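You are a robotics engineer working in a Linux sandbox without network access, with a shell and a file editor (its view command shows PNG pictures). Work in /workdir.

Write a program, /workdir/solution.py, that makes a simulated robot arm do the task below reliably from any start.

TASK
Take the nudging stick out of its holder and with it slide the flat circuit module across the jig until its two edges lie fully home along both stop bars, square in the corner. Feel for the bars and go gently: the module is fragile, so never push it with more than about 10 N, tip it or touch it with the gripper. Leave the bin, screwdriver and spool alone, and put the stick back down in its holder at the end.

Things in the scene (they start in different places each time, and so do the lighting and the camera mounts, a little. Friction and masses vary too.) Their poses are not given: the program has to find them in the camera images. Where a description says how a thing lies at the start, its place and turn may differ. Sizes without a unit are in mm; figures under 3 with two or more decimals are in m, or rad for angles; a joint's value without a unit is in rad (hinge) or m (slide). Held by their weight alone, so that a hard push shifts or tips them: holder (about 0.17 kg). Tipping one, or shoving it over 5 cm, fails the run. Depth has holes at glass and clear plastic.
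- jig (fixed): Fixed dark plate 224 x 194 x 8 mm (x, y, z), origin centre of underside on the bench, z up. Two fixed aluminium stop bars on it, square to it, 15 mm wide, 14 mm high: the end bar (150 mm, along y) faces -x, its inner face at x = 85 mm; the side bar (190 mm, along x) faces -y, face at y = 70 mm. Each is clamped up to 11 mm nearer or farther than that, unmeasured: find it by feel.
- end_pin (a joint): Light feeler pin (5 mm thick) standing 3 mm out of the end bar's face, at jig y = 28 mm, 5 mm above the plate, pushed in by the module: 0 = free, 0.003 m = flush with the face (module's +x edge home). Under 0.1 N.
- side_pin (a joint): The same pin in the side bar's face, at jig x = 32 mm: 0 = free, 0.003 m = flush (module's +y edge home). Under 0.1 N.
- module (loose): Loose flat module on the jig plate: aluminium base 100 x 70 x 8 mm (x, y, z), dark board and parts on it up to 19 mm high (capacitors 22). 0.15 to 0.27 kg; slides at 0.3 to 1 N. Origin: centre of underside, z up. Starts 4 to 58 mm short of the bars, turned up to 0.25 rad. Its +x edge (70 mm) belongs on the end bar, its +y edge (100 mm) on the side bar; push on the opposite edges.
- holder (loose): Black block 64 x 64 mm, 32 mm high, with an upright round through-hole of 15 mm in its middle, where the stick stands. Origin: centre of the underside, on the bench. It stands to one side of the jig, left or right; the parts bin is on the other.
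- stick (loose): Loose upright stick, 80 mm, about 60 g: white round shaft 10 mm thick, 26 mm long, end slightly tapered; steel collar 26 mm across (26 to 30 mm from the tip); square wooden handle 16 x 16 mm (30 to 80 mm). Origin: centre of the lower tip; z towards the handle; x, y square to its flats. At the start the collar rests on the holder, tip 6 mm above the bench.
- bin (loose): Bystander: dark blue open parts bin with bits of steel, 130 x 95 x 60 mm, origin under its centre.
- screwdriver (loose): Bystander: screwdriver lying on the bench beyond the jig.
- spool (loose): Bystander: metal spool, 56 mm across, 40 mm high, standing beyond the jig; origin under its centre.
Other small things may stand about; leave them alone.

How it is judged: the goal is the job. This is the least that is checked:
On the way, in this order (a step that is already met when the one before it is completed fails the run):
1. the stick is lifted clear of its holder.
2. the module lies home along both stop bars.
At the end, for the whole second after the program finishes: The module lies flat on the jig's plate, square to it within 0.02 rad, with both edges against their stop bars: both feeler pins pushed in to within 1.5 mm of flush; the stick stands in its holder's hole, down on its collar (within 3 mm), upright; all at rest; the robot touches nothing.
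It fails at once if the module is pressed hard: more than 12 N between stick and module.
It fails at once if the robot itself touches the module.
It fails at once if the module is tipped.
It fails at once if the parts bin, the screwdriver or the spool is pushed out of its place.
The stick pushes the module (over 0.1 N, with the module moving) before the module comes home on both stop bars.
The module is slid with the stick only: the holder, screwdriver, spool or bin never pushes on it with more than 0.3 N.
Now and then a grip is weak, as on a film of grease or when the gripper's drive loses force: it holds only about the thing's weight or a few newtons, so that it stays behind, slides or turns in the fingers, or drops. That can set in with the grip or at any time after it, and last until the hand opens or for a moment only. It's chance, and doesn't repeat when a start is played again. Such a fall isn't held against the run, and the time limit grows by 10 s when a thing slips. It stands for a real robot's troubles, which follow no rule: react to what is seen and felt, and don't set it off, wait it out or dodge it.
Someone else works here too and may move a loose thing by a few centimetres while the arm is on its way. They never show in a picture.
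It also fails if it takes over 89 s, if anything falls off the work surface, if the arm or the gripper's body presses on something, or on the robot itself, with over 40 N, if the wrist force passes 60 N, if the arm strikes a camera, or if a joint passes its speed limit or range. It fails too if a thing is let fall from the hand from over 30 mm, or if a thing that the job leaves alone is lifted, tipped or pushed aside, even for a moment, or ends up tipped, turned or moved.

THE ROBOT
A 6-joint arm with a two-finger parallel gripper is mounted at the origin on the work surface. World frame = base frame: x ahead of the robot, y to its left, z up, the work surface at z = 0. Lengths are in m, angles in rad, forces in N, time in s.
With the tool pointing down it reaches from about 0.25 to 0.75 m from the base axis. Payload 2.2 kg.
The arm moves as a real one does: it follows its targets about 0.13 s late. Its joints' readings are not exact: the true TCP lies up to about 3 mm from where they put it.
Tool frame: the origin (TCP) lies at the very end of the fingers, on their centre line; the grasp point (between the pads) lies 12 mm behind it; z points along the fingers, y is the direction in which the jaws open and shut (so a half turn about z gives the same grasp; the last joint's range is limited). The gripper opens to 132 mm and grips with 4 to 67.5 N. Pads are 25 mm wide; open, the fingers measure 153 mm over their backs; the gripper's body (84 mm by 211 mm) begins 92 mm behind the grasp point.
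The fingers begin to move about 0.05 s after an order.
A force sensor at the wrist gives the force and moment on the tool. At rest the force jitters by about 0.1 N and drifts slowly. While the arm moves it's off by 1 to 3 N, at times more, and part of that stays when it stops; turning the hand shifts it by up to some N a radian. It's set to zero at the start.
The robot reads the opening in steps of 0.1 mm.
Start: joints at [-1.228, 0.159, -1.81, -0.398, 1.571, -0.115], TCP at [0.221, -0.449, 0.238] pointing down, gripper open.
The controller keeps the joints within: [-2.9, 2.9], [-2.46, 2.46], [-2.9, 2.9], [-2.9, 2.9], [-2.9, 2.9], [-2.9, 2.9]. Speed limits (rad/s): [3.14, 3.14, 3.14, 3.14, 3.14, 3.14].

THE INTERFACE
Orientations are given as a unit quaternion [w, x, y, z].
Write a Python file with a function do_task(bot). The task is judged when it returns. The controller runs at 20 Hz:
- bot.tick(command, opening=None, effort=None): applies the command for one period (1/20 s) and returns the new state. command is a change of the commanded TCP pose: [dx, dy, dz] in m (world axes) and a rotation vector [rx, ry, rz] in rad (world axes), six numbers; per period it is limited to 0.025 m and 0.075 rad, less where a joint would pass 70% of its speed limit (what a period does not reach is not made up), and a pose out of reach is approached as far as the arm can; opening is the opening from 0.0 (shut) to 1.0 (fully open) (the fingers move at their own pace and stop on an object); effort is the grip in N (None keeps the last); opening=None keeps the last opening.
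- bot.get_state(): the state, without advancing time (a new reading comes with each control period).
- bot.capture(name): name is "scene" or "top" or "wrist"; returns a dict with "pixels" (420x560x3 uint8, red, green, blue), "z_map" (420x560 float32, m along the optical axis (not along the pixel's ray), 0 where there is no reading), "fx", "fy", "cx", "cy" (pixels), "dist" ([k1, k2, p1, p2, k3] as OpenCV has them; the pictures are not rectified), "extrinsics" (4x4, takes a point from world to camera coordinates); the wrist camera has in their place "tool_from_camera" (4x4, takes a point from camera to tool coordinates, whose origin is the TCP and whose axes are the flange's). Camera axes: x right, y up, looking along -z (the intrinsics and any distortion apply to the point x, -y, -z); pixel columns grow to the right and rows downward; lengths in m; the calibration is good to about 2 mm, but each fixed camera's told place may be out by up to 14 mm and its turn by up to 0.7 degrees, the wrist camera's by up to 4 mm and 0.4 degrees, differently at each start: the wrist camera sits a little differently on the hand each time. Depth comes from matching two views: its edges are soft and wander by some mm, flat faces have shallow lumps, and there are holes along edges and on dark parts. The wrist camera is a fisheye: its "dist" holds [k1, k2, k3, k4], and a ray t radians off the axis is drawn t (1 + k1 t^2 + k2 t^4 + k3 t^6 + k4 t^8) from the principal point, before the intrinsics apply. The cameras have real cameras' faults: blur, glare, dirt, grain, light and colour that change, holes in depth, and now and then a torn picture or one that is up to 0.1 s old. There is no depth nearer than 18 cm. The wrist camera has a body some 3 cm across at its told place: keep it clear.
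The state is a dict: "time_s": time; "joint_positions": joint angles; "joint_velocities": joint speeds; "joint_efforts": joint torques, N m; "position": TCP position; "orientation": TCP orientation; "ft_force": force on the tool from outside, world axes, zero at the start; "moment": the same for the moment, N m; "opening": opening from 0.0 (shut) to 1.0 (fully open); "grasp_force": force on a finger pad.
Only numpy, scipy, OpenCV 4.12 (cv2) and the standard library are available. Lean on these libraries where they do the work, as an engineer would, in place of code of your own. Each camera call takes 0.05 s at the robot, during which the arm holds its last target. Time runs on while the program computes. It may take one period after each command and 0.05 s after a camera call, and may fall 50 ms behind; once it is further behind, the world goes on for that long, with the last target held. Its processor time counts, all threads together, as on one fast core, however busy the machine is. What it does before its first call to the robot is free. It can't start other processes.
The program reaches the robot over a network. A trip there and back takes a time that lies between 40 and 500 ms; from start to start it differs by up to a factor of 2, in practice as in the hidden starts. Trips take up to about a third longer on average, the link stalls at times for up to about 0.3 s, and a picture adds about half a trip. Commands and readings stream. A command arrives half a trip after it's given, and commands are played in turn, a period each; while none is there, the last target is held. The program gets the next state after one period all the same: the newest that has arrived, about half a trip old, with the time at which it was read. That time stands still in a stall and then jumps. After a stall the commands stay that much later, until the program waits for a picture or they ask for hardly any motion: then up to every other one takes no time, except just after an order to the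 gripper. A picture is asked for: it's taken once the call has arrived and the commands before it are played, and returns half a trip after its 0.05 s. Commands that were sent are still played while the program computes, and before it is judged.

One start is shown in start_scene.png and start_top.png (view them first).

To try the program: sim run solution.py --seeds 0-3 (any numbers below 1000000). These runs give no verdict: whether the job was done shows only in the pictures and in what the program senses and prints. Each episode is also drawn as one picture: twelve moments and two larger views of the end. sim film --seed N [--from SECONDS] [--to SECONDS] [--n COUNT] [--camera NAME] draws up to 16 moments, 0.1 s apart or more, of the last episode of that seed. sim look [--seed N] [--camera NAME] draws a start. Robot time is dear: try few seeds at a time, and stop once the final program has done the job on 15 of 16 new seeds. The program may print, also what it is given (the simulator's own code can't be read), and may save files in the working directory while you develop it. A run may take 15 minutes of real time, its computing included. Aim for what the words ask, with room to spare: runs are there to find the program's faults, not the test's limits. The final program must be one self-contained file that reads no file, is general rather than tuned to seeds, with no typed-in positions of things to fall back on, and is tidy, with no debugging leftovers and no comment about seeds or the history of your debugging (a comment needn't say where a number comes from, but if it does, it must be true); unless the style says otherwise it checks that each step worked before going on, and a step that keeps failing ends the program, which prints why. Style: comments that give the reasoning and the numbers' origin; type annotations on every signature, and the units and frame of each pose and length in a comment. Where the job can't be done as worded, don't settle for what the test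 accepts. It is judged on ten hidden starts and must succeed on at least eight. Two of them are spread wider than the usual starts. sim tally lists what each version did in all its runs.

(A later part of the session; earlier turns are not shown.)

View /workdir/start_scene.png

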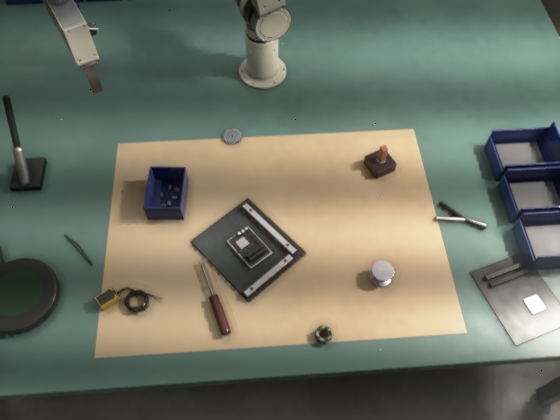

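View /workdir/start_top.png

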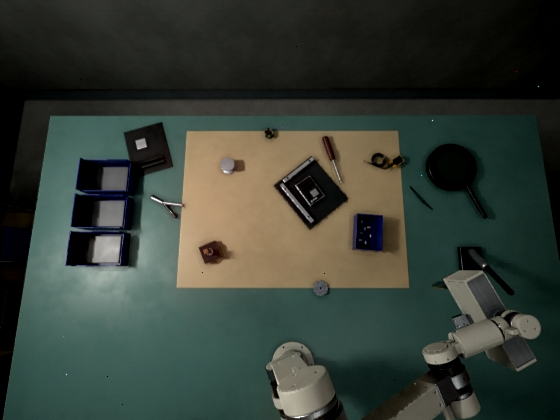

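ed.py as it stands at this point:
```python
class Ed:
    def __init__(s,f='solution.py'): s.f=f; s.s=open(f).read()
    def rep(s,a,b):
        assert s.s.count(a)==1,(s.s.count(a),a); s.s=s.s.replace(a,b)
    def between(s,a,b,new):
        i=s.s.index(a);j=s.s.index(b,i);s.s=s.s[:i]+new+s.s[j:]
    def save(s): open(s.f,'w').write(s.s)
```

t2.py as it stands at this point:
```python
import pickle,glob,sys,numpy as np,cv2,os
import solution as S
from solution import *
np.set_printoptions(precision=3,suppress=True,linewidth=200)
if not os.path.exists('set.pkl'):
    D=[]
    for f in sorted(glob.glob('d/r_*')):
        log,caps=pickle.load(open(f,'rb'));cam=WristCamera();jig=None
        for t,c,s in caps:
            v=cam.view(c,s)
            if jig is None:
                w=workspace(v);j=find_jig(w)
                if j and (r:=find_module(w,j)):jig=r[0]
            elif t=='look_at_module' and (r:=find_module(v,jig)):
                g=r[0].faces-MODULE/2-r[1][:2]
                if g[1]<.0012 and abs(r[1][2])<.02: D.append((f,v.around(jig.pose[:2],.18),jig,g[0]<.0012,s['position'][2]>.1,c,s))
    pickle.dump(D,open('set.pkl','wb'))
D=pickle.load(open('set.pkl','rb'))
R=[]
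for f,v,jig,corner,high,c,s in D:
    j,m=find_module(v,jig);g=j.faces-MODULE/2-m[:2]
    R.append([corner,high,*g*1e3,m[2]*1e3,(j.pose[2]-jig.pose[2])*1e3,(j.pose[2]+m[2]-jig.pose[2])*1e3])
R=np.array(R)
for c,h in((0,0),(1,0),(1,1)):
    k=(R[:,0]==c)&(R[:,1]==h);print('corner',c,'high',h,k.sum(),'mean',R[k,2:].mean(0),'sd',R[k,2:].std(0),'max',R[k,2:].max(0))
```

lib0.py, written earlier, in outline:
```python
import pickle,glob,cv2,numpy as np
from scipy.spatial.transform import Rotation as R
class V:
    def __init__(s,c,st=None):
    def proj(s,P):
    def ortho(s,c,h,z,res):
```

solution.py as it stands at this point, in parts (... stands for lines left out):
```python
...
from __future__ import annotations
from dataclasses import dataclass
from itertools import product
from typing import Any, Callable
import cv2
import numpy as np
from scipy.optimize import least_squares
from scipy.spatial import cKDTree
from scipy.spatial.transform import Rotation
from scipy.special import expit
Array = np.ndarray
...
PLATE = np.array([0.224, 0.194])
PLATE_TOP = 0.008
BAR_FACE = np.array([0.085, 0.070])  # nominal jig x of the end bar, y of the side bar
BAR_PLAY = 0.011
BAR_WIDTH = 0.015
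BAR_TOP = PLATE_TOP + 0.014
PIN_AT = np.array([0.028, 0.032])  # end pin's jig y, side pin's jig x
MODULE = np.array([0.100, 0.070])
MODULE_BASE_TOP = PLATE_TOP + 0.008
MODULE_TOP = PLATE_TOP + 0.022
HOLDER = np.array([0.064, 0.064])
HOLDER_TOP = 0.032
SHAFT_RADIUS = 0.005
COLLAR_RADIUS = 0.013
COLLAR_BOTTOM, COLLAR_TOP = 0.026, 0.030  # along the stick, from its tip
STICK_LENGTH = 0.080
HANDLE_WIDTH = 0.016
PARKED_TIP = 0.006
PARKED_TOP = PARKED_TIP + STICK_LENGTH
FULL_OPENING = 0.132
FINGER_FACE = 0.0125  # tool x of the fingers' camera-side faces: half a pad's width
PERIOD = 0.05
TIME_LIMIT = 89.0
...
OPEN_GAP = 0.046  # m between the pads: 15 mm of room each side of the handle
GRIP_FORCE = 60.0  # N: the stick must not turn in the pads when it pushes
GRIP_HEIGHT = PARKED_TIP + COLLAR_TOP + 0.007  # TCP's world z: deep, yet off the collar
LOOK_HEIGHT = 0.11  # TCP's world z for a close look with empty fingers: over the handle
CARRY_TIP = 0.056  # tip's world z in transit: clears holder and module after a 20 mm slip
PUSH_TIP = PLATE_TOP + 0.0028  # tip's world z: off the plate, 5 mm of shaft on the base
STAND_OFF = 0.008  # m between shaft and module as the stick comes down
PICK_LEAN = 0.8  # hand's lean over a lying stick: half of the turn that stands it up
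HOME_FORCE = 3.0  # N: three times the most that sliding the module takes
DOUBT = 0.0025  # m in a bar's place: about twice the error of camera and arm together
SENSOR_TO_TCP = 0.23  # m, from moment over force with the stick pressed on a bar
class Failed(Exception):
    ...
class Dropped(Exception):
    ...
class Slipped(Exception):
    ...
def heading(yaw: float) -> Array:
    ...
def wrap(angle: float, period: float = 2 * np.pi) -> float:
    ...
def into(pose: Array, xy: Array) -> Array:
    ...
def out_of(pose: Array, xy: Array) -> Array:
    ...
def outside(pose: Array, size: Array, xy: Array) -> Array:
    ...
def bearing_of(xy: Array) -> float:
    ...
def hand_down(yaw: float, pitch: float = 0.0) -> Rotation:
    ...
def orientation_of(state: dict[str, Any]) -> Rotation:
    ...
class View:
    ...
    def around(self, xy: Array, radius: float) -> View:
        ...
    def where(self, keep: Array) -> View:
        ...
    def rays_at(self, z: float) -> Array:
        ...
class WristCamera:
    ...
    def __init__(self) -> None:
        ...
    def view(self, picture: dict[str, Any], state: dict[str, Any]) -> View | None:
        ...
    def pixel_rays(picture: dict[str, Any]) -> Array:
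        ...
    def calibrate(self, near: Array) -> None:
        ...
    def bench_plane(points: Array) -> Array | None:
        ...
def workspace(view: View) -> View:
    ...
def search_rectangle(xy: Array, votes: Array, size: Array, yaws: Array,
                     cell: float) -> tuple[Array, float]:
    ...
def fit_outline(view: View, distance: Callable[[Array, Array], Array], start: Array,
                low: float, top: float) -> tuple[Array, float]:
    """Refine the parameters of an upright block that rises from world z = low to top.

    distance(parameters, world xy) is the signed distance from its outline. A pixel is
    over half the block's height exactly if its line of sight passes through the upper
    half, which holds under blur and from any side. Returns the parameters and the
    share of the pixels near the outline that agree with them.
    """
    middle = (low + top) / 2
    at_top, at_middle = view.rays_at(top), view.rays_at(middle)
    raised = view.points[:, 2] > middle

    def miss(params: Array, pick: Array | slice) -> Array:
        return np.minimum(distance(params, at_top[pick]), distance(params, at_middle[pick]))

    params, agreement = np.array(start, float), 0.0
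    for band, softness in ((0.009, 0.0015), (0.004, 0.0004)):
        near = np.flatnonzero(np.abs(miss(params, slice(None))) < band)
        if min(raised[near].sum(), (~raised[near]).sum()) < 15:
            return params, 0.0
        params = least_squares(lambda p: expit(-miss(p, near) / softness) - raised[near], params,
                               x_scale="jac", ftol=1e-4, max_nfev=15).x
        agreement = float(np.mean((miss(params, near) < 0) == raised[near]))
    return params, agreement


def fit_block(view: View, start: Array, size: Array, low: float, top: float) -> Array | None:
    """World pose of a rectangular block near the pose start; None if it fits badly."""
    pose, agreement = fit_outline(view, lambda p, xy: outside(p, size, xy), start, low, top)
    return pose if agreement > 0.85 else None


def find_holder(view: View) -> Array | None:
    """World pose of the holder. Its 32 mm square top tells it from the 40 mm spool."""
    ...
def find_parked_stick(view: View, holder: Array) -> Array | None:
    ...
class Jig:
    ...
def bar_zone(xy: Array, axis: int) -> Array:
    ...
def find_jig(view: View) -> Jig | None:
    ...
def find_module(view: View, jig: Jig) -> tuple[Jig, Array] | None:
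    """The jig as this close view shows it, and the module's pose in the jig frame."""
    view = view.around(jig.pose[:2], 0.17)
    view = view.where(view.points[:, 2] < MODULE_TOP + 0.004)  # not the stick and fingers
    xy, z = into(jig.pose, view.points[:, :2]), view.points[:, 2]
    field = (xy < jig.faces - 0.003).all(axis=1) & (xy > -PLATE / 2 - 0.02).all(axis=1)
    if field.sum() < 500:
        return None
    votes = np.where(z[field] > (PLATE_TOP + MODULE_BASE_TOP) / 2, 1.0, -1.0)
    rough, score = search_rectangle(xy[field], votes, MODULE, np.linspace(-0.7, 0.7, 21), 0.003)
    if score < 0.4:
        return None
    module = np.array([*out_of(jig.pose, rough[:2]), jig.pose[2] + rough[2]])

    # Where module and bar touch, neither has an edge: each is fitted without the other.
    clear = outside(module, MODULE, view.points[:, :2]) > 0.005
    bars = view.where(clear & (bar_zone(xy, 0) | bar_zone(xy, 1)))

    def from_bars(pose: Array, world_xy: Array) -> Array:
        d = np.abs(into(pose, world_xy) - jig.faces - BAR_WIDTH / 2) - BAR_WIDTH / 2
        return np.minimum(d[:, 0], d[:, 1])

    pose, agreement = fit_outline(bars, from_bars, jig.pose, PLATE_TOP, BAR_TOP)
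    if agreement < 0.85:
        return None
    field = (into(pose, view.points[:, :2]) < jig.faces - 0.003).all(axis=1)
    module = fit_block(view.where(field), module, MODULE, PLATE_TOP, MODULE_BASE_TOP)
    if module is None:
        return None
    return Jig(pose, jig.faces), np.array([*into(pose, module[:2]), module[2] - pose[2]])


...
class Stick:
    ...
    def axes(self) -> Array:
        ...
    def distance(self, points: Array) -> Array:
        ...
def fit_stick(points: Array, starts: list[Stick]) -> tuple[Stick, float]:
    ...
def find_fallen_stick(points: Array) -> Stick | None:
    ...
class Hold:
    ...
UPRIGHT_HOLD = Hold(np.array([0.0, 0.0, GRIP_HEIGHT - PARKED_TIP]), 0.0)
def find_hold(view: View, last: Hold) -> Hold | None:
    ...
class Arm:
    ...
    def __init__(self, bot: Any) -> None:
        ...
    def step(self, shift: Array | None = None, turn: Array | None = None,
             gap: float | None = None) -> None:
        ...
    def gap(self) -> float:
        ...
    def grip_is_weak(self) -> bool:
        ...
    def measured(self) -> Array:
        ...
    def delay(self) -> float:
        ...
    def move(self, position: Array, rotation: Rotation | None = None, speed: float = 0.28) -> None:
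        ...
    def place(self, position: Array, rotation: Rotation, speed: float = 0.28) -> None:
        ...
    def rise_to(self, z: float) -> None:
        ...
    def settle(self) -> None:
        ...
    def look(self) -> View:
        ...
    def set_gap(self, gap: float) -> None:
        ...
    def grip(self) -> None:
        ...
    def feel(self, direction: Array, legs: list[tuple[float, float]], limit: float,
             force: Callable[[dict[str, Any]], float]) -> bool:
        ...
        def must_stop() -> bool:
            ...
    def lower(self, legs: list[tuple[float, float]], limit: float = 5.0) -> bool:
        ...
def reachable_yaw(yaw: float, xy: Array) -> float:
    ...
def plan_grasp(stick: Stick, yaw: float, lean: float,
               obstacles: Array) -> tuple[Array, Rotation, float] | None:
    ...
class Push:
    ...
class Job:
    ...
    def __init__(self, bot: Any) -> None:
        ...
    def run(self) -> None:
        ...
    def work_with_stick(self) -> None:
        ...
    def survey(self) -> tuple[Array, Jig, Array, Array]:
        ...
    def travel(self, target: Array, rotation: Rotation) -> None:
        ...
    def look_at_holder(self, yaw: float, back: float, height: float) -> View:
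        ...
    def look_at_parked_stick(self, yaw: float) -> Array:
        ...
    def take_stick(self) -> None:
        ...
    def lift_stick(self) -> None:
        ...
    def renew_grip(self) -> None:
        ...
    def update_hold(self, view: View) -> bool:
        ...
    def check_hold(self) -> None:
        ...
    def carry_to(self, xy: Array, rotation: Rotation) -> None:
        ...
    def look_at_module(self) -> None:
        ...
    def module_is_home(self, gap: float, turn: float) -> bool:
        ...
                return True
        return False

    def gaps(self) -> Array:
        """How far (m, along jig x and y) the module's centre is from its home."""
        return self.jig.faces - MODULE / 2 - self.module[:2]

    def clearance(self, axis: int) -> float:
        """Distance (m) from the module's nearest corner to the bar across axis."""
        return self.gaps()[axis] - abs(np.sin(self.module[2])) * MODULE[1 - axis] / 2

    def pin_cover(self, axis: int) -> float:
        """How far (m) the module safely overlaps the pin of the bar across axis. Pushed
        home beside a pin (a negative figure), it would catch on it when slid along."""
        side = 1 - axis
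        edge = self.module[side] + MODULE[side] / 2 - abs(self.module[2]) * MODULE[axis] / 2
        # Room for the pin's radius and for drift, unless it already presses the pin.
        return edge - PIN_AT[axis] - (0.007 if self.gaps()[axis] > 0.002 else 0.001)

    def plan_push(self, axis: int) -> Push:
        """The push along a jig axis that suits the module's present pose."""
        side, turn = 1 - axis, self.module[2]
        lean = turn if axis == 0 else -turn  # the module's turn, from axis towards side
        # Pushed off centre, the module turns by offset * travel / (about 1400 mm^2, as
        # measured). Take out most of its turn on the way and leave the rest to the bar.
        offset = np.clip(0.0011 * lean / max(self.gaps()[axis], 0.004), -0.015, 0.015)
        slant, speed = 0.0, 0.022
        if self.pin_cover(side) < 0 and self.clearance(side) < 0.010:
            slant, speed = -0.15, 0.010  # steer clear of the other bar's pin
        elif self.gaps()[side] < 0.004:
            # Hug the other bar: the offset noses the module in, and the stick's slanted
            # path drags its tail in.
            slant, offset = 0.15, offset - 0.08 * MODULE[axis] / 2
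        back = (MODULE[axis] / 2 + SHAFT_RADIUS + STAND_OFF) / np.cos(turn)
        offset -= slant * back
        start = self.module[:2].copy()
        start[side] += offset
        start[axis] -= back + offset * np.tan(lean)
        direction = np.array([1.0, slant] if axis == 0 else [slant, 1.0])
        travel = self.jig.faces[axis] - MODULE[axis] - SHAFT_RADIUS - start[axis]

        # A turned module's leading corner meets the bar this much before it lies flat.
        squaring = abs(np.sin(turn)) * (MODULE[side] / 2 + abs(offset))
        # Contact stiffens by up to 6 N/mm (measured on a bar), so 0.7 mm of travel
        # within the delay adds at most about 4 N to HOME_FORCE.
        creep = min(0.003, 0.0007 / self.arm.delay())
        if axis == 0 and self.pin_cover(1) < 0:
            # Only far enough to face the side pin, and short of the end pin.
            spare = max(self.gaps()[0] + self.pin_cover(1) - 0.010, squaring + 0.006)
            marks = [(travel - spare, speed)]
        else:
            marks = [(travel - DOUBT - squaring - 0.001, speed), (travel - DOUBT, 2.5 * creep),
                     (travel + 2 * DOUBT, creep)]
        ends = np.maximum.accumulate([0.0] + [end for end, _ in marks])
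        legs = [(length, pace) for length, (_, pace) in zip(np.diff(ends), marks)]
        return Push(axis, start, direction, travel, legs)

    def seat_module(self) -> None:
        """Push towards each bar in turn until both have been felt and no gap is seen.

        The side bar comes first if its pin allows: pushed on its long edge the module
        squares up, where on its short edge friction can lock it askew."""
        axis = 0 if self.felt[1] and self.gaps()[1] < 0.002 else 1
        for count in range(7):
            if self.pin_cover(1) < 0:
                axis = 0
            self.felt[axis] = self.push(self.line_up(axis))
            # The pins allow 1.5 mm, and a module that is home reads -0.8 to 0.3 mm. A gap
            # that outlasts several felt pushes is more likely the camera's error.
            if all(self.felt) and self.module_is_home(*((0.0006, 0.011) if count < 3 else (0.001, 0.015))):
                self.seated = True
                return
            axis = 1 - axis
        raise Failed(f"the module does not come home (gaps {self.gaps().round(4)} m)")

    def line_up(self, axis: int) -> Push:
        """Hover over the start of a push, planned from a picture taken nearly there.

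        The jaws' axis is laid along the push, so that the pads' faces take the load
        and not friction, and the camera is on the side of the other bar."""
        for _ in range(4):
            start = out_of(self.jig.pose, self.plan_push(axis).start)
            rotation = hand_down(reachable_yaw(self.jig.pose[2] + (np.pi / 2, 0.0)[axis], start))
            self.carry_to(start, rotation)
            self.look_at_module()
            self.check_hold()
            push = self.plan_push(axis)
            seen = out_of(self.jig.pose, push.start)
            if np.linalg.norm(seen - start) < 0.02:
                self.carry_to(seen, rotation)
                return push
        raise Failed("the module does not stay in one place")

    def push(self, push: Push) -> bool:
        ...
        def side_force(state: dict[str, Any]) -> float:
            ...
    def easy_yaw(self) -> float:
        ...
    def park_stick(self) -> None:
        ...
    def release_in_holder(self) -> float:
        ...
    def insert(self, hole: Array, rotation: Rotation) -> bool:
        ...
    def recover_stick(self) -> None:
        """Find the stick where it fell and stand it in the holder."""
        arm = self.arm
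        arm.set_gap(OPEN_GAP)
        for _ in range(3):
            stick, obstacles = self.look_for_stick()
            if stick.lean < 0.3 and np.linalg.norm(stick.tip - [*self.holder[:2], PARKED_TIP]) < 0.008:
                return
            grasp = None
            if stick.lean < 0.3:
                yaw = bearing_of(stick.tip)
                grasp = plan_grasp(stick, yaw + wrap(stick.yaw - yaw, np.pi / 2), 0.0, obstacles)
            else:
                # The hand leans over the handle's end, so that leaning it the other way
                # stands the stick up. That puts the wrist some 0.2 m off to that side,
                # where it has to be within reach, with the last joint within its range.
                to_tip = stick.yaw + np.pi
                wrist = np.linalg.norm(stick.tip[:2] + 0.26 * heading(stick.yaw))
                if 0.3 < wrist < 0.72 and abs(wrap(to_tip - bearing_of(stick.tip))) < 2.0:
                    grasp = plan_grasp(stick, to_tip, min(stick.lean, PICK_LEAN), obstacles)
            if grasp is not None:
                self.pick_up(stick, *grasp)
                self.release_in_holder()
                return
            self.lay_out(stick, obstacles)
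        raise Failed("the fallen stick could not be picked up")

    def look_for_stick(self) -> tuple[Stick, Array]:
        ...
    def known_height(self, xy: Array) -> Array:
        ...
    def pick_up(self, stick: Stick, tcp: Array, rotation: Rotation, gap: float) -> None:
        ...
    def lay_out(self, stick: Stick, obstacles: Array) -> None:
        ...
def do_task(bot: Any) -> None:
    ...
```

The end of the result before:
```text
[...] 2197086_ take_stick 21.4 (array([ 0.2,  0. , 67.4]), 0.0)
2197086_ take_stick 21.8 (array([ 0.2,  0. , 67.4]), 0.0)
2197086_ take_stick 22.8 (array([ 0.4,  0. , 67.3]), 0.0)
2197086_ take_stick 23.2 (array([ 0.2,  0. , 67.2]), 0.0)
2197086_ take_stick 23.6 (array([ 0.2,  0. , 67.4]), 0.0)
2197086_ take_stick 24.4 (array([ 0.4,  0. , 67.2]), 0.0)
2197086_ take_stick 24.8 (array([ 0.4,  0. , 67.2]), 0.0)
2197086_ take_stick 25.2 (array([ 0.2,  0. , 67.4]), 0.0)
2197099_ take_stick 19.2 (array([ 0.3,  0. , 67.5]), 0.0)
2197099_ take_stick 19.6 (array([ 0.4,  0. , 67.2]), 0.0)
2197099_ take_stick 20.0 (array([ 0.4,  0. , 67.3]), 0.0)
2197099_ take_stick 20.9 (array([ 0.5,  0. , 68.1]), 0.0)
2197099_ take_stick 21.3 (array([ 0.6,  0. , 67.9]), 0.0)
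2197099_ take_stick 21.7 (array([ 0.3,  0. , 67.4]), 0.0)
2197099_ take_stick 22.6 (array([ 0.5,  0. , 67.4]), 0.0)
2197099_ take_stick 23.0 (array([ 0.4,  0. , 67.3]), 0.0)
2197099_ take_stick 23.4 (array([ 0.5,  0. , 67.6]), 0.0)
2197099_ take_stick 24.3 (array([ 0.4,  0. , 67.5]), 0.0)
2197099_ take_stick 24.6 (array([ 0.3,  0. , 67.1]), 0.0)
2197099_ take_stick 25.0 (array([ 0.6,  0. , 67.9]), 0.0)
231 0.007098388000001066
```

```bash
cd /workdir; python3 mkdev.py inj_misc.py; time sim run dev.py --seeds 26-29 | grep -v -e drawn -e WEAK
```

```text
seed 26: ran (62.61 s, 0.73 s of it while the program computed)
  peaks (forces smoothed over 0.04 s; joint_speed as a share of its limit): {'wrist_N': 13.93, 'joint_speed': 0.4}
  printed:
      2.2 survey ([386.6, 201.1, 401.3], [608.2, -68.6, 332.9], [90.1, 63.1], [9.7, -1.2, -125.2], 4884, 'delay', 0.25)
    INJECT stay
    the stick is not in the hand: looking for it
     12.0 look_for_stick ([387.1, 199.2, 5.3], np.float64(0.61), np.float64(-0.01))
    INJECT slide 0.07424181130800943
     18.8 take_stick ([385.6, 200.9, 396.8], [1.2, 0.0, 67.8], 0.0, 'mount', [[-3.0, -0.9, 0.0]], 7)
    the grip is weak or has slipped: renewing it in the holder
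     23.3 insert ([388.8, 187.3], False, 'side 3.6N fz 14.6', 'hold', [1.2, 0.0, 67.9], 0.0)
    the stick missed the hole: looking again
     28.1 insert ([386.4, 201.2], True, 'side 0.7N fz 2.5', 'hold', [1.2, 0.0, 67.3], 0.0)
     33.7 look_at_module ('gaps', [30.5, 29.5], -0.119, 'hold', [0.8, 0.0, 37.4], 0.0)
     40.4 push (1, [0.0, 1.0], True, 'side 4.0N fz 0.7', 'short', -2.3)
     42.7 look_at_module ('gaps', [32.0, -0.3], -0.002, 'hold', [0.7, 0.0, 37.1], 0.0)
     49.1 push (0, [1.0, 0.15], True, 'side 5.0N fz 1.2', 'short', -2.5)
     50.5 look_at_module ('gaps', [-0.7, 0.1], -0.0, 'hold', [0.6, 0.0, 37.5], 0.0)
     57.2 insert ([384.6, 200.5], True, 'side 0.6N fz 1.9', 'hold', [0.5, 0.0, 37.2], 0.0)
     61.0 look_at_module ('gaps', [-0.7, 0.2], -0.006, 'hold', [0.5, 0.0, 37.2], 0.0)
    done: the module is home and the stick is in its holder
    d/r_2198603_18534.pkl
seed 27: ran (66.64 s, 0.61 s of it while the program computed)
  peaks (forces smoothed over 0.04 s; joint_speed as a share of its limit): {'wrist_N': 12.07, 'joint_speed': 0.39}
  printed:
      2.2 survey ([332.6, 396.9, -65.7], [584.2, -60.4, 5997.7], [92.0, 78.8], [5.8, 5.5, -70.4], 4732, 'delay', 0.24)
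    INJECT stay
    the stick is not in the hand: looking for it
     12.5 look_for_stick ([339.6, 393.5, 5.8], np.float64(0.14), np.float64(-0.08))
    INJECT slide 0.0860067861436815
     20.8 take_stick ([333.4, 396.2, -50.9], [0.1, 0.0, 79.0], 0.0, 'mount', [[0.5, 2.3, 0.0]], 7)
    the grip is weak or has slipped: renewing it in the holder
     25.0 insert ([330.3, 408.9], False, 'side 2.9N fz 13.9', 'hold', [-0.1, 0.0, 78.3], 0.0)
    the stick missed the hole: looking again
     29.7 insert ([333.1, 395.4], True, 'side 0.8N fz 1.6', 'hold', [0.1, 0.0, 78.7], 0.0)
     36.2 look_at_module ('gaps', [35.8, 39.0], -0.073, 'hold', [0.4, 0.0, 37.0], 0.0)
     37.0 look_at_module ('gaps', [36.0, 38.7], -0.075, 'hold', [0.2, 0.0, 37.0], 0.0)
     43.7 push (1, [0.0, 1.0], True, 'side 4.0N fz 1.7', 'short', -2.1)
     46.1 look_at_module ('gaps', [36.8, -0.4], 0.003, 'hold', [0.3, 0.0, 37.1], 0.0)
     52.1 push (0, [1.0, 0.15], True, 'side 5.1N fz 1.5', 'short', -1.5)
     53.5 look_at_module ('gaps', [-0.6, 0.2], 0.0, 'hold', [0.3, 0.0, 37.3], 0.0)
     60.5 insert ([332.2, 393.6], True, 'side 0.5N fz 1.1', 'hold', [0.3, 0.0, 37.0], 0.0)
     65.0 look_at_module ('gaps', [-0.7, 0.1], -0.002, 'hold', [0.3, 0.0, 37.0], 0.0)
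    done: the module is home and the stick is in its holder
    d/r_2198656_18538.pkl
seed 28: ran (89.48 s, 0.93 s of it while the program computed)
  peaks (forces smoothed over 0.04 s; joint_speed as a share of its limit): {'wrist_N': 10.56, 'joint_speed': 0.38}
  printed:
      2.2 survey ([422.4, -364.0, 1086.4], [599.8, 142.2, 5525.6], [74.5, 75.0], [6.8, -11.9, -73.2], 4777, 'delay', 0.25)
    INJECT stay
    the stick is not in the hand: looking for it
     12.3 look_for_stick ([419.5, -361.6, 6.0], np.float64(-0.08), np.float64(0.06))
    INJECT slide 0.07663192466527613
     19.2 take_stick ([424.3, -363.3, 1078.9], [0.3, 0.0, 67.4], 0.0, 'mount', [[2.0, -1.4, 0.0]], 7)
    the grip is weak or has slipped: renewing it in the holder
     23.8 insert ([428.0, -349.5], False, 'side 3.2N fz 11.7', 'hold', [0.3, 0.0, 67.2], 0.0)
    the stick missed the hole: looking again
     28.4 insert ([424.6, -363.2], True, 'side 0.8N fz 2.3', 'hold', [0.3, 0.0, 67.0], 0.0)
     34.3 look_at_module ('gaps', [17.6, 51.8], -0.073, 'hold', [0.4, 0.0, 36.8], 0.0)
     35.2 look_at_module ('gaps', [17.4, 51.7], -0.078, 'hold', [0.1, 0.0, 36.9], 0.0)
     39.9 push (0, [1.0, 0.0], True, 'side 4.5N fz 2.3', 'short', 0.2)
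     42.2 look_at_module ('gaps', [0.5, 51.3], -0.035, 'hold', [0.3, 0.0, 36.5], 0.0)
     46.2 push (1, [-0.15, 1.0], False, 'side 3.3N fz 0.5', 'short', 45.1)
     48.5 look_at_module ('gaps', [2.8, 45.4], -0.105, 'hold', [0.3, 0.0, 36.4], 0.0)
     53.0 push (0, [1.0, 0.0], True, 'side 3.4N fz 0.9', 'short', 0.3)
     55.3 look_at_module ('gaps', [0.9, 49.5], -0.027, 'hold', [0.2, 0.0, 36.5], 0.0)
     59.3 push (1, [-0.15, 1.0], False, 'side 3.2N fz 0.7', 'short', 44.7)
     61.7 look_at_module ('gaps', [2.9, 45.0], -0.11, 'hold', [0.2, 0.0, 36.3], 0.0)
     66.0 push (0, [1.0, 0.0], True, 'side 3.2N fz 0.6', 'short', 0.7)
     68.3 look_at_module ('gaps', [1.1, 48.9], -0.042, 'hold', [0.3, 0.0, 36.5], 0.0)
     72.3 push (1, [-0.15, 1.0], False, 'side 3.5N fz 1.3', 'short', 44.8)
     74.6 look_at_module ('gaps', [2.7, 45.4], -0.103, 'hold', [0.2, 0.0, 36.5], 0.0)
     78.8 push (0, [1.0, 0.0], True, 'side 3.2N fz 0.8', 'short', 0.6)
     86.0 insert ([423.9, -361.3], True, 'side 0.5N fz 0.9', 'hold', [0.3, 0.0, 36.7], 0.0)
     87.8 park_stick [423.7, -361.5, 1076.2]
    gave up: the module does not come home (gaps [0.     0.0454] m)
    d/r_2198960_18541.pkl
seed 29: ran (71.88 s, 0.81 s of it while the program computed)
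  peaks (forces smoothed over 0.04 s; joint_speed as a share of its limit): {'wrist_N': 9.71, 'joint_speed': 0.39}
  printed:
      2.2 survey ([503.4, -352.9, 465.8], [610.4, 12.8, 5911.8], [76.2, 63.6], [10.9, 4.7, -158.6], 4603, 'delay', 0.24)
    INJECT stay
    the stick is not in the hand: looking for it
     13.0 look_for_stick ([496.9, -352.9, 5.8], np.float64(0.36), np.float64(0.08))
    INJECT slide 0.08587561451659814
    the stick is not in the hand: looking for it
     21.0 look_for_stick ([493.3, -354.9, 6.2], np.float64(0.34), np.float64(0.13))
     26.3 pick_up ([499.0, -352.9, 47.8], 0.034, 'side 0.9N fz 1.2', [-0.0, 0.0, 41.6], -0.0, 15.6)
     30.3 insert ([485.8, -346.1], False, 'side 2.9N fz 10.3', 'hold', [-0.0, 0.0, 42.1], 0.0)
    the stick missed the hole: looking again
     34.9 insert ([498.7, -351.2], True, 'side 0.6N fz 1.9', 'hold', [0.1, 0.0, 41.8], 0.0)
     41.8 take_stick ([498.9, -351.0, 458.0], [0.3, 0.0, 37.1], 0.0, 'mount', [[-1.8, 0.4, 0.0]], 10)
     43.6 look_at_module ('gaps', [15.5, 24.2], -0.165, 'hold', [0.4, 0.0, 37.4], 0.0)
     50.9 push (1, [-0.15, 1.0], True, 'side 4.6N fz 1.1', 'short', -1.0)
     53.3 look_at_module ('gaps', [19.8, -0.1], 0.007, 'hold', [0.2, 0.0, 37.0], 0.0)
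     58.6 push (0, [1.0, 0.15], True, 'side 4.7N fz 0.6', 'short', -2.1)
     59.9 look_at_module ('gaps', [-0.6, 0.1], 0.002, 'hold', [0.2, 0.0, 37.0], 0.0)
     66.5 insert ([497.9, -350.0], True, 'side 0.6N fz 1.1', 'hold', [0.3, 0.0, 37.4], 0.0)
     70.3 look_at_module ('gaps', [-0.2, 0.1], 0.0, 'hold', [0.3, 0.0, 37.4], 0.0)
    done: the module is home and the stick is in its holder
    d/r_2198671_18540.pkl
4 run

real	2m4.122s
user	0m0.051s
sys	0m0.009s
```

```bash
cd /workdir; python3 - <<'E'
from ed import Ed
e=Ed()
e.between('    def plan_push','''        back = (MODULE''','''    def plan_push(self, axis: int) -> Push:
        """The push that suits the module's present pose: along the jig axis asked for,
        unless the module first has to be brought in front of a pin."""
        if self.pin_cover(1) < 0:
            axis = 0
        elif self.pin_cover(0) < 0:
            axis = 1
        side, turn = 1 - axis, self.module[2]
        lean = turn if axis == 0 else -turn  # the module's turn, from axis towards side
        # Pushed off centre, the module turns by offset * travel / (about 1400 mm^2, as
        # measured). Take out most of its turn on the way and leave the rest to the bar.
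        offset = np.clip(0.0011 * lean / max(self.gaps()[axis], 0.004), -0.015, 0.015)
        slant, speed, swing = 0.0, 0.022, False
        # How far the leading corner is from the other bar, whose pin it may have to pass.
        room = self.gaps()[side] - max(np.sin(lean), 0.0) * MODULE[axis] / 2
        if self.pin_cover(side) < 0 and room < 0.010:
            slant, speed = -0.15, 0.010  # steer clear
            if room + max(-np.sin(lean), 0.0) * MODULE[axis] / 2 < 0.004:
                # The pin stands 3 mm out: a short stroke far off centre swings the corner away.
                slant, offset, swing = 0.0, 0.38 * MODULE[side], True
        elif self.pin_cover(side) >= 0 and self.gaps()[side] < 0.004:
            # Hug the other bar: the offset noses the module in, and the stick's slanted
            # path drags its tail in.
            slant, offset = 0.15, offset - 0.08 * MODULE[axis] / 2
''')
e.rep('''        if axis == 0 and self.pin_cover(1) < 0:
            # Only''','''        if swing:
            marks = [(STAND_OFF + 0.012, 2.5 * creep)]
        elif self.pin_cover(1) < 0:
            # Only''')
e.rep('''    def clearance(self, axis: int) -> float:
        """Distance (m) from the module's nearest corner to the bar across axis."""
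        return self.gaps()[axis] - abs(np.sin(self.module[2])) * MODULE[1 - axis] / 2

''','')
e.rep('''            if self.pin_cover(1) < 0:
                axis = 0
            self.felt[axis] = self.push(self.line_up(axis))
''','''            push = self.line_up(axis)
            self.felt[push.axis] = self.push(push)
''')
e.rep("            axis = 1 - axis\n","            axis = 0 if push.axis == 1 and self.felt[1] else 1\n")
e.between('''            start = out_of(self.jig.pose, self.plan_push(axis).start)''','''        raise Failed("the module does not stay''','''            expected = self.plan_push(axis)
            start = out_of(self.jig.pose, expected.start)
            rotation = hand_down(reachable_yaw(self.jig.pose[2] + (np.pi / 2, 0.0)[expected.axis], start))
            self.carry_to(start, rotation)
            self.look_at_module()
            self.check_hold()
            push = self.plan_push(axis)
            if push.axis != expected.axis:
                continue
            seen = out_of(self.jig.pose, push.start)
            if np.linalg.norm(seen - start) < 0.02:
                self.carry_to(seen, rotation)
                return push
''')
e.rep('''            if stick.lean < 0.3 and np.linalg.norm(stick.tip - [*self.holder[:2], PARKED_TIP]) < 0.008:
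''','''            top = stick.tip + stick.axes()[:, 2] * STICK_LENGTH
            if np.linalg.norm(top[:2] - self.holder[:2]) < 0.012 and abs(top[2] - PARKED_TOP) < 0.004:
''')
e.save()
E
sed -n '/def pin_cover/,/def push(/p' solution.py
```

```text
    def pin_cover(self, axis: int) -> float:
        """How far (m) the module safely overlaps the pin of the bar across axis. Pushed
        home beside a pin (a negative figure), it would catch on it when slid along."""
        side = 1 - axis
        edge = self.module[side] + MODULE[side] / 2 - abs(self.module[2]) * MODULE[axis] / 2
        # Room for the pin's radius and for drift, unless it already presses the pin.
        return edge - PIN_AT[axis] - (0.007 if self.gaps()[axis] > 0.002 else 0.001)

    def plan_push(self, axis: int) -> Push:
        """The push that suits the module's present pose: along the jig axis asked for,
        unless the module first has to be brought in front of a pin."""
        if self.pin_cover(1) < 0:
            axis = 0
        elif self.pin_cover(0) < 0:
            axis = 1
        side, turn = 1 - axis, self.module[2]
        lean = turn if axis == 0 else -turn  # the module's turn, from axis towards side
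        # Pushed off centre, the module turns by offset * travel / (about 1400 mm^2, as
        # measured). Take out most of its turn on the way and leave the rest to the bar.
        offset = np.clip(0.0011 * lean / max(self.gaps()[axis], 0.004), -0.015, 0.015)
        slant, speed, swing = 0.0, 0.022, False
        # How far the leading corner is from the other bar, whose pin it may have to pass.
        room = self.gaps()[side] - max(np.sin(lean), 0.0) * MODULE[axis] / 2
        if self.pin_cover(side) < 0 and room < 0.010:
            slant, speed = -0.15, 0.010  # steer clear
            if room + max(-np.sin(lean), 0.0) * MODULE[axis] / 2 < 0.004:
                # The pin stands 3 mm out: a short stroke far off centre swings the corner away.
                slant, offset, swing = 0.0, 0.38 * MODULE[side], True
        elif self.pin_cover(side) >= 0 and self.gaps()[side] < 0.004:
            # Hug the other bar: the offset noses the module in, and the stick's slanted
            # path drags its tail in.
            slant, offset = 0.15, offset - 0.08 * MODULE[axis] / 2
        back = (MODULE[axis] / 2 + SHAFT_RADIUS + STAND_OFF) / np.cos(turn)
        offset -= slant * back
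        start = self.module[:2].copy()
        start[side] += offset
        start[axis] -= back + offset * np.tan(lean)
        direction = np.array([1.0, slant] if axis == 0 else [slant, 1.0])
        travel = self.jig.faces[axis] - MODULE[axis] - SHAFT_RADIUS - start[axis]

        # A turned module's leading corner meets the bar this much before it lies flat.
        squaring = abs(np.sin(turn)) * (MODULE[side] / 2 + abs(offset))
        # Contact stiffens by up to 6 N/mm (measured on a bar), so 0.7 mm of travel
        # within the delay adds at most about 4 N to HOME_FORCE.
        creep = min(0.003, 0.0007 / self.arm.delay())
        if swing:
            marks = [(STAND_OFF + 0.012, 2.5 * creep)]
        elif self.pin_cover(1) < 0:
            # Only far enough to face the side pin, and short of the end pin.
            spare = max(self.gaps()[0] + self.pin_cover(1) - 0.010, squaring + 0.006)
            marks = [(travel - spare, speed)]
        else:
            marks = [(travel - DOUBT - squaring - 0.001, speed), (travel - DOUBT, 2.5 * creep),
                     (travel + 2 * DOUBT, creep)]
        ends = np.maximum.accumulate([0.0] + [end for end, _ in marks])
        legs = [(length, pace) for length, (_, pace) in zip(np.diff(ends), marks)]
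        return Push(axis, start, direction, travel, legs)

    def seat_module(self) -> None:
        """Push towards each bar in turn until both have been felt and no gap is seen.

        The side bar comes first if its pin allows: pushed on its long edge the module
        squares up, where on its short edge friction can lock it askew."""
        axis = 0 if self.felt[1] and self.gaps()[1] < 0.002 else 1
        for count in range(7):
            push = self.line_up(axis)
            self.felt[push.axis] = self.push(push)
            # The pins allow 1.5 mm, and a module that is home reads -0.8 to 0.3 mm. A gap
            # that outlasts several felt pushes is more likely the camera's error.
            if all(self.felt) and self.module_is_home(*((0.0006, 0.011) if count < 3 else (0.001, 0.015))):
                self.seated = True
                return
            axis = 0 if push.axis == 1 and self.felt[1] else 1
        raise Failed(f"the module does not come home (gaps {self.gaps().round(4)} m)")

    def line_up(self, axis: int) -> Push:
        """Hover over the start of a push, planned from a picture taken nearly there.

        The jaws' axis is laid along the push, so that the pads' faces take the load
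        and not friction, and the camera is on the side of the other bar."""
        for _ in range(4):
            expected = self.plan_push(axis)
            start = out_of(self.jig.pose, expected.start)
            rotation = hand_down(reachable_yaw(self.jig.pose[2] + (np.pi / 2, 0.0)[expected.axis], start))
            self.carry_to(start, rotation)
            self.look_at_module()
            self.check_hold()
            push = self.plan_push(axis)
            if push.axis != expected.axis:
                continue
            seen = out_of(self.jig.pose, push.start)
            if np.linalg.norm(seen - start) < 0.02:
                self.carry_to(seen, rotation)
                return push
        raise Failed("the module does not stay in one place")

    def push(self, push: Push) -> bool:
```

```bash
cd /workdir; python3 - <<'E'
from ed import Ed
e=Ed()
e.rep('''        if self.pin_cover(1) < 0:
            axis = 0
        elif''','''        partial = self.pin_cover(1) < (0.003, 0.0)[axis]  # two limits, so noise cannot flip the plan
        if partial:
            axis = 0
        elif''')
e.rep("        elif self.pin_cover(1) < 0:\n            # Only","        elif partial:\n            # Only")
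e.between("        room = self.gaps()[side]","                # The pin stands","""        room = self.gaps()[side] - np.sin(lean) * MODULE[axis] / 2
        if self.pin_cover(side) < 0 and min(room, self.gaps()[side]) < 0.010:
            slant, speed = -0.15, 0.010  # steer clear
            if room < 0.0035:
""")
e.rep("            push = self.plan_push(axis)\n            if push.axis","            push = self.plan_push(expected.axis)\n            if push.axis")
e.save()
E
cat > inj_pin.py <<'E'

# fault: the module is first pushed home on the end bar, beside its pin
_S={'n':0}
_pc=Job.pin_cover;_ps=Job.push;_lu=Job.line_up
Job.pin_cover=lambda s,a: 0.02 if _S['n']==0 else _pc(s,a)
Job.line_up=lambda s,a:_lu(s,0 if _S['n']==0 else a)
def _push(s,p):
    r=_ps(s,p);_S['n']+=1;return r
Job.push=_push
E
python3 mkdev.py inj_pin.py; time sim run dev.py --seeds 24,28 | grep -v -e drawn -e WEAK
```

```text
seed 24: ran (48.4 s, 0.48 s of it while the program computed)
  peaks (forces smoothed over 0.04 s; joint_speed as a share of its limit): {'wrist_N': 15.59, 'joint_speed': 0.39}
  printed:
      2.2 survey ([369.5, -342.6, 1240.3], [605.8, -6.1, 10.9], [84.3, 76.7], [8.9, -11.8, 50.1], 4768, 'delay', 0.22)
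      9.2 take_stick ([370.3, -342.5, 1244.5], [0.4, 0.0, 37.4], 0.0, 'mount', [[3.3, -2.9, 0.0]], 3)
     11.9 look_at_module ('gaps', [25.8, 53.3], 0.047, 'hold', [0.4, 0.0, 39.3], 0.0)
     17.4 push (0, [1.0, 0.0], True, 'side 4.5N fz 1.6', 'short', -1.6)
     21.1 look_at_module ('gaps', [-3.1, 54.0], -0.006, 'hold', [0.5, 0.0, 39.7], 0.0)
     26.0 push (1, [0.0, 1.0], False, 'side 4.7N fz 1.9', 'short', 47.7)
     27.6 look_at_module ('gaps', [-11.7, 52.4], 0.013, 'hold', [0.5, 0.0, 39.0], 0.0)
     29.5 push (1, [0.0, 1.0], False, 'side 4.4N fz 16.8', 'short', 47.7)
     31.4 look_at_module ('gaps', [-18.0, 51.8], 0.018, 'hold', [0.4, 0.0, 39.5], 0.0)
     33.4 push (1, [0.0, 1.0], False, 'side 4.3N fz 16.1', 'short', 47.7)
     35.2 look_at_module ('gaps', [-26.1, 52.0], 0.023, 'hold', [0.4, 0.0, 38.7], 0.0)
     37.1 push (1, [0.0, 1.0], False, 'side 4.7N fz 14.4', 'short', 47.7)
     45.0 insert ([370.0, -341.6], True, 'side 0.8N fz 1.2', 'hold', [0.5, 0.0, 39.4], 0.0)
     46.8 park_stick [369.6, -341.3, 1252.7]
    gave up: the module was lost from sight
    d/r_2200300_25747.pkl
seed 28: ran (63.39 s, 0.54 s of it while the program computed)
  peaks (forces smoothed over 0.04 s; joint_speed as a share of its limit): {'wrist_N': 10.17, 'joint_speed': 0.36}
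  printed:
      2.2 survey ([422.4, -364.0, 1086.4], [599.8, 142.2, 5525.6], [74.5, 75.0], [6.8, -11.9, -73.2], 4777, 'delay', 0.25)
      9.2 take_stick ([424.2, -363.3, 1082.8], [0.1, 0.0, 36.9], 0.0, 'mount', [[2.0, -1.5, 0.0]], 3)
     11.8 look_at_module ('gaps', [17.4, 51.7], -0.077, 'hold', [0.2, 0.0, 37.1], 0.0)
     16.5 push (0, [1.0, 0.0], True, 'side 3.3N fz 1.3', 'short', 0.3)
     20.2 look_at_module ('gaps', [-1.1, 51.1], -0.024, 'hold', [0.3, 0.0, 37.1], 0.0)
     24.6 push (1, [0.0, 1.0], False, 'side 6.0N fz 3.1', 'short', 47.5)
     26.4 look_at_module ('gaps', [-4.0, 50.0], -0.017, 'hold', [0.2, 0.0, 37.0], 0.0)
     30.8 push (1, [0.0, 1.0], False, 'side 6.4N fz 3.3', 'short', 47.3)
     32.5 look_at_module ('gaps', [-6.3, 50.0], -0.025, 'hold', [0.2, 0.0, 36.8], 0.0)
     36.9 push (1, [0.0, 1.0], False, 'side 5.8N fz 3.7', 'short', 47.6)
     38.6 look_at_module ('gaps', [-8.4, 50.2], -0.021, 'hold', [0.1, 0.0, 37.0], 0.0)
     42.0 push (1, [0.0, 1.0], False, 'side 10.4N fz 5.8', 'short', 54.9)
     43.7 look_at_module ('gaps', [-4.0, 50.0], -0.017, 'hold', [0.2, 0.0, 36.8], 0.0)
     48.0 push (1, [0.0, 1.0], False, 'side 6.0N fz 2.9', 'short', 47.6)
     49.8 look_at_module ('gaps', [-6.6, 50.1], -0.021, 'hold', [0.2, 0.0, 37.0], 0.0)
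     54.1 push (1, [0.0, 1.0], False, 'side 6.0N fz 2.9', 'short', 47.5)
     59.7 insert ([423.7, -362.7], True, 'side 0.5N fz 1.2', 'hold', [0.2, 0.0, 36.8], 0.0)
     61.7 park_stick [423.4, -362.6, 1083.2]
    gave up: the module does not come home (gaps [-0.0066  0.0475] m)
    d/r_2200504_25749.pkl
2 run

real	1m32.606s
user	0m0.057s
sys	0m0.019s
```

```bash
cd /workdir; python3 - <<'E'
from ed import Ed
e=Ed()
e.rep('''    """Refine the parameters of an upright block that rises from world z = low to top.

    distance(parameters, world xy)''','''    """Refine the world pose of an upright block that rises from world z = low to top.

    distance(pose, world xy)''')
e.rep("Returns the parameters and the\n","Returns the pose and the\n")
e.between("    def miss(params","\n\ndef fit_block",'''    def miss(pose: Array, pick: Array | slice) -> Array:
        return np.minimum(distance(pose, at_top[pick]), distance(pose, at_middle[pick]))

    def residuals(pose: Array, pick: Array, softness: float) -> Array:
        # The last three hold the pose where no edge shows: straying by 2 mm or 0.2 rad
        # from the start costs as much as one wrong pixel.
        return np.r_[expit(-miss(pose, pick) / softness) - raised[pick], (pose - start) / [0.002, 0.002, 0.2]]

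    pose, agreement = np.array(start, float), 0.0
    for band, softness in ((0.009, 0.0015), (0.004, 0.0004)):
        near = np.flatnonzero(np.abs(miss(pose, slice(None))) < band)
        if min(raised[near].sum(), (~raised[near]).sum()) < 15:
            return pose, 0.0
        pose = least_squares(residuals, pose, args=(near, softness), x_scale="jac", ftol=1e-4, max_nfev=15).x
        agreement = float(np.mean((miss(pose, near) < 0) == raised[near]))
    return pose, agreement
''')
e.between("    field = (xy < jig.faces - 0.003)","    if score < 0.4:",'''    field = (xy < jig.faces + BAR_WIDTH).all(axis=1) & (xy > -PLATE / 2 - 0.02).all(axis=1)
    if field.sum() < 500:
        return None
    # The bars vote against the module as the bare plate does: it cannot overlap them.
    on_module = (z > (PLATE_TOP + MODULE_BASE_TOP) / 2) & (xy < jig.faces).all(axis=1)
    rough, score = search_rectangle(xy[field], np.where(on_module[field], 1.0, -1.0), MODULE,
                                    np.linspace(-0.7, 0.7, 21), 0.003)
''')
e.rep("    if agreement < 0.85:\n","    if agreement < 0.85 or np.linalg.norm(pose[:2] - jig.pose[:2]) > 0.007:  # the jig is fixed\n")
e.rep('''    return Jig(pose, jig.faces), np.array([*into(pose, module[:2]), module[2] - pose[2]])
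''','''    module = np.array([*into(pose, module[:2]), module[2] - pose[2]])
    return (Jig(pose, jig.faces), module) if (module[:2] + MODULE / 2 < jig.faces + 0.003).all() else None
''')
e.save()
E
export OMP_NUM_THREADS=1; python3 t2.py; cat > t5.py <<'E'
import pickle,glob,sys,numpy as np,cv2
from solution import *
from lib0 import V,hv
r=[]
for f in sys.argv[1:]:
    log,caps=pickle.load(open(f,'rb'));cam=WristCamera();jig=None;k=0
    for t,c,s in caps:
        v=cam.view(c,s)
        if jig is None:w=workspace(v);jig=find_module(w,find_jig(w))[0]
        elif t=='look_at_module':
            x=find_module(v,jig);print(round(s['time_s'],1),x and (((x[0].faces-MODULE/2-x[1][:2])*1e3).round(1),x[1][2].round(3)));k+=1
            if k in(2,3):r.append(np.vstack([cv2.resize(x[110:280,200:370],None,fx=2.6,fy=2.6) for x in(c['pixels'][...,::-1],hv(np.where(c['z_map']>0,V(c,s).P[...,2],np.nan),-.003,.032))]))
cv2.imwrite('m.png',np.hstack(r))
E
python3 t5.py d/r_2200300_25747.pkl d/r_2200504_25749.pkl
```

View /workdir/m.png

```text
corner 0 high 0 27 mean [30.744 -0.364 -0.72  -1.709 -2.429] sd [8.508 0.236 3.433 2.151 3.978] max [49.742  0.125  8.984  4.113  5.3  ]
corner 1 high 0 34 mean [-0.44  -0.173 -0.644 -0.991 -1.636] sd [0.43  0.459 8.022 2.933 7.714] max [ 0.988  1.124 17.093  4.305 16.187]
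corner 1 high 1 8 mean [-0.7   -0.249 -3.397  2.401 -0.996] sd [0.255 0.366 2.797 2.787 3.757] max [-0.381  0.397 -0.119  6.358  3.726]
12.0 (array([25.8, 53.3]), np.float64(0.046))
19.8 None
20.3 None
21.4 (array([ 0.6, 54. ]), np.float64(-0.006))
26.4 None
26.8 None
27.7 (array([-1.7, 52.5]), np.float64(0.014))
30.1 None
30.5 None
31.5 (array([ 0.9, 52.2]), np.float64(0.018))
33.9 None
34.3 None
35.3 (array([ 0.3, 52.6]), np.float64(0.022))
37.6 None
38.0 None
39.1 (array([ 1.1, 52.3]), np.float64(0.019))
39.5 (array([-0. , 52.2]), np.float64(0.007))
11.9 (array([17.4, 51.7]), np.float64(-0.077))
19.0 None
19.4 (array([-0.8, 51.2]), np.float64(-0.02))
20.4 (array([-1.2, 51.1]), np.float64(-0.024))
25.2 (array([ 0. , 50.3]), np.float64(-0.017))
25.6 (array([-0.8, 50. ]), np.float64(-0.016))
26.5 (array([-0.3, 49.9]), np.float64(-0.017))
31.3 None
31.7 None
32.7 (array([-1.7, 49.9]), np.float64(-0.025))
37.4 None
37.8 None
38.8 (array([ 0.5, 50. ]), np.float64(-0.022))
42.5 None
42.9 None
43.9 (array([ 0.1, 49.9]), np.float64(-0.018))
48.5 None
48.9 None
49.9 (array([-0.8, 50. ]), np.float64(-0.022))
```

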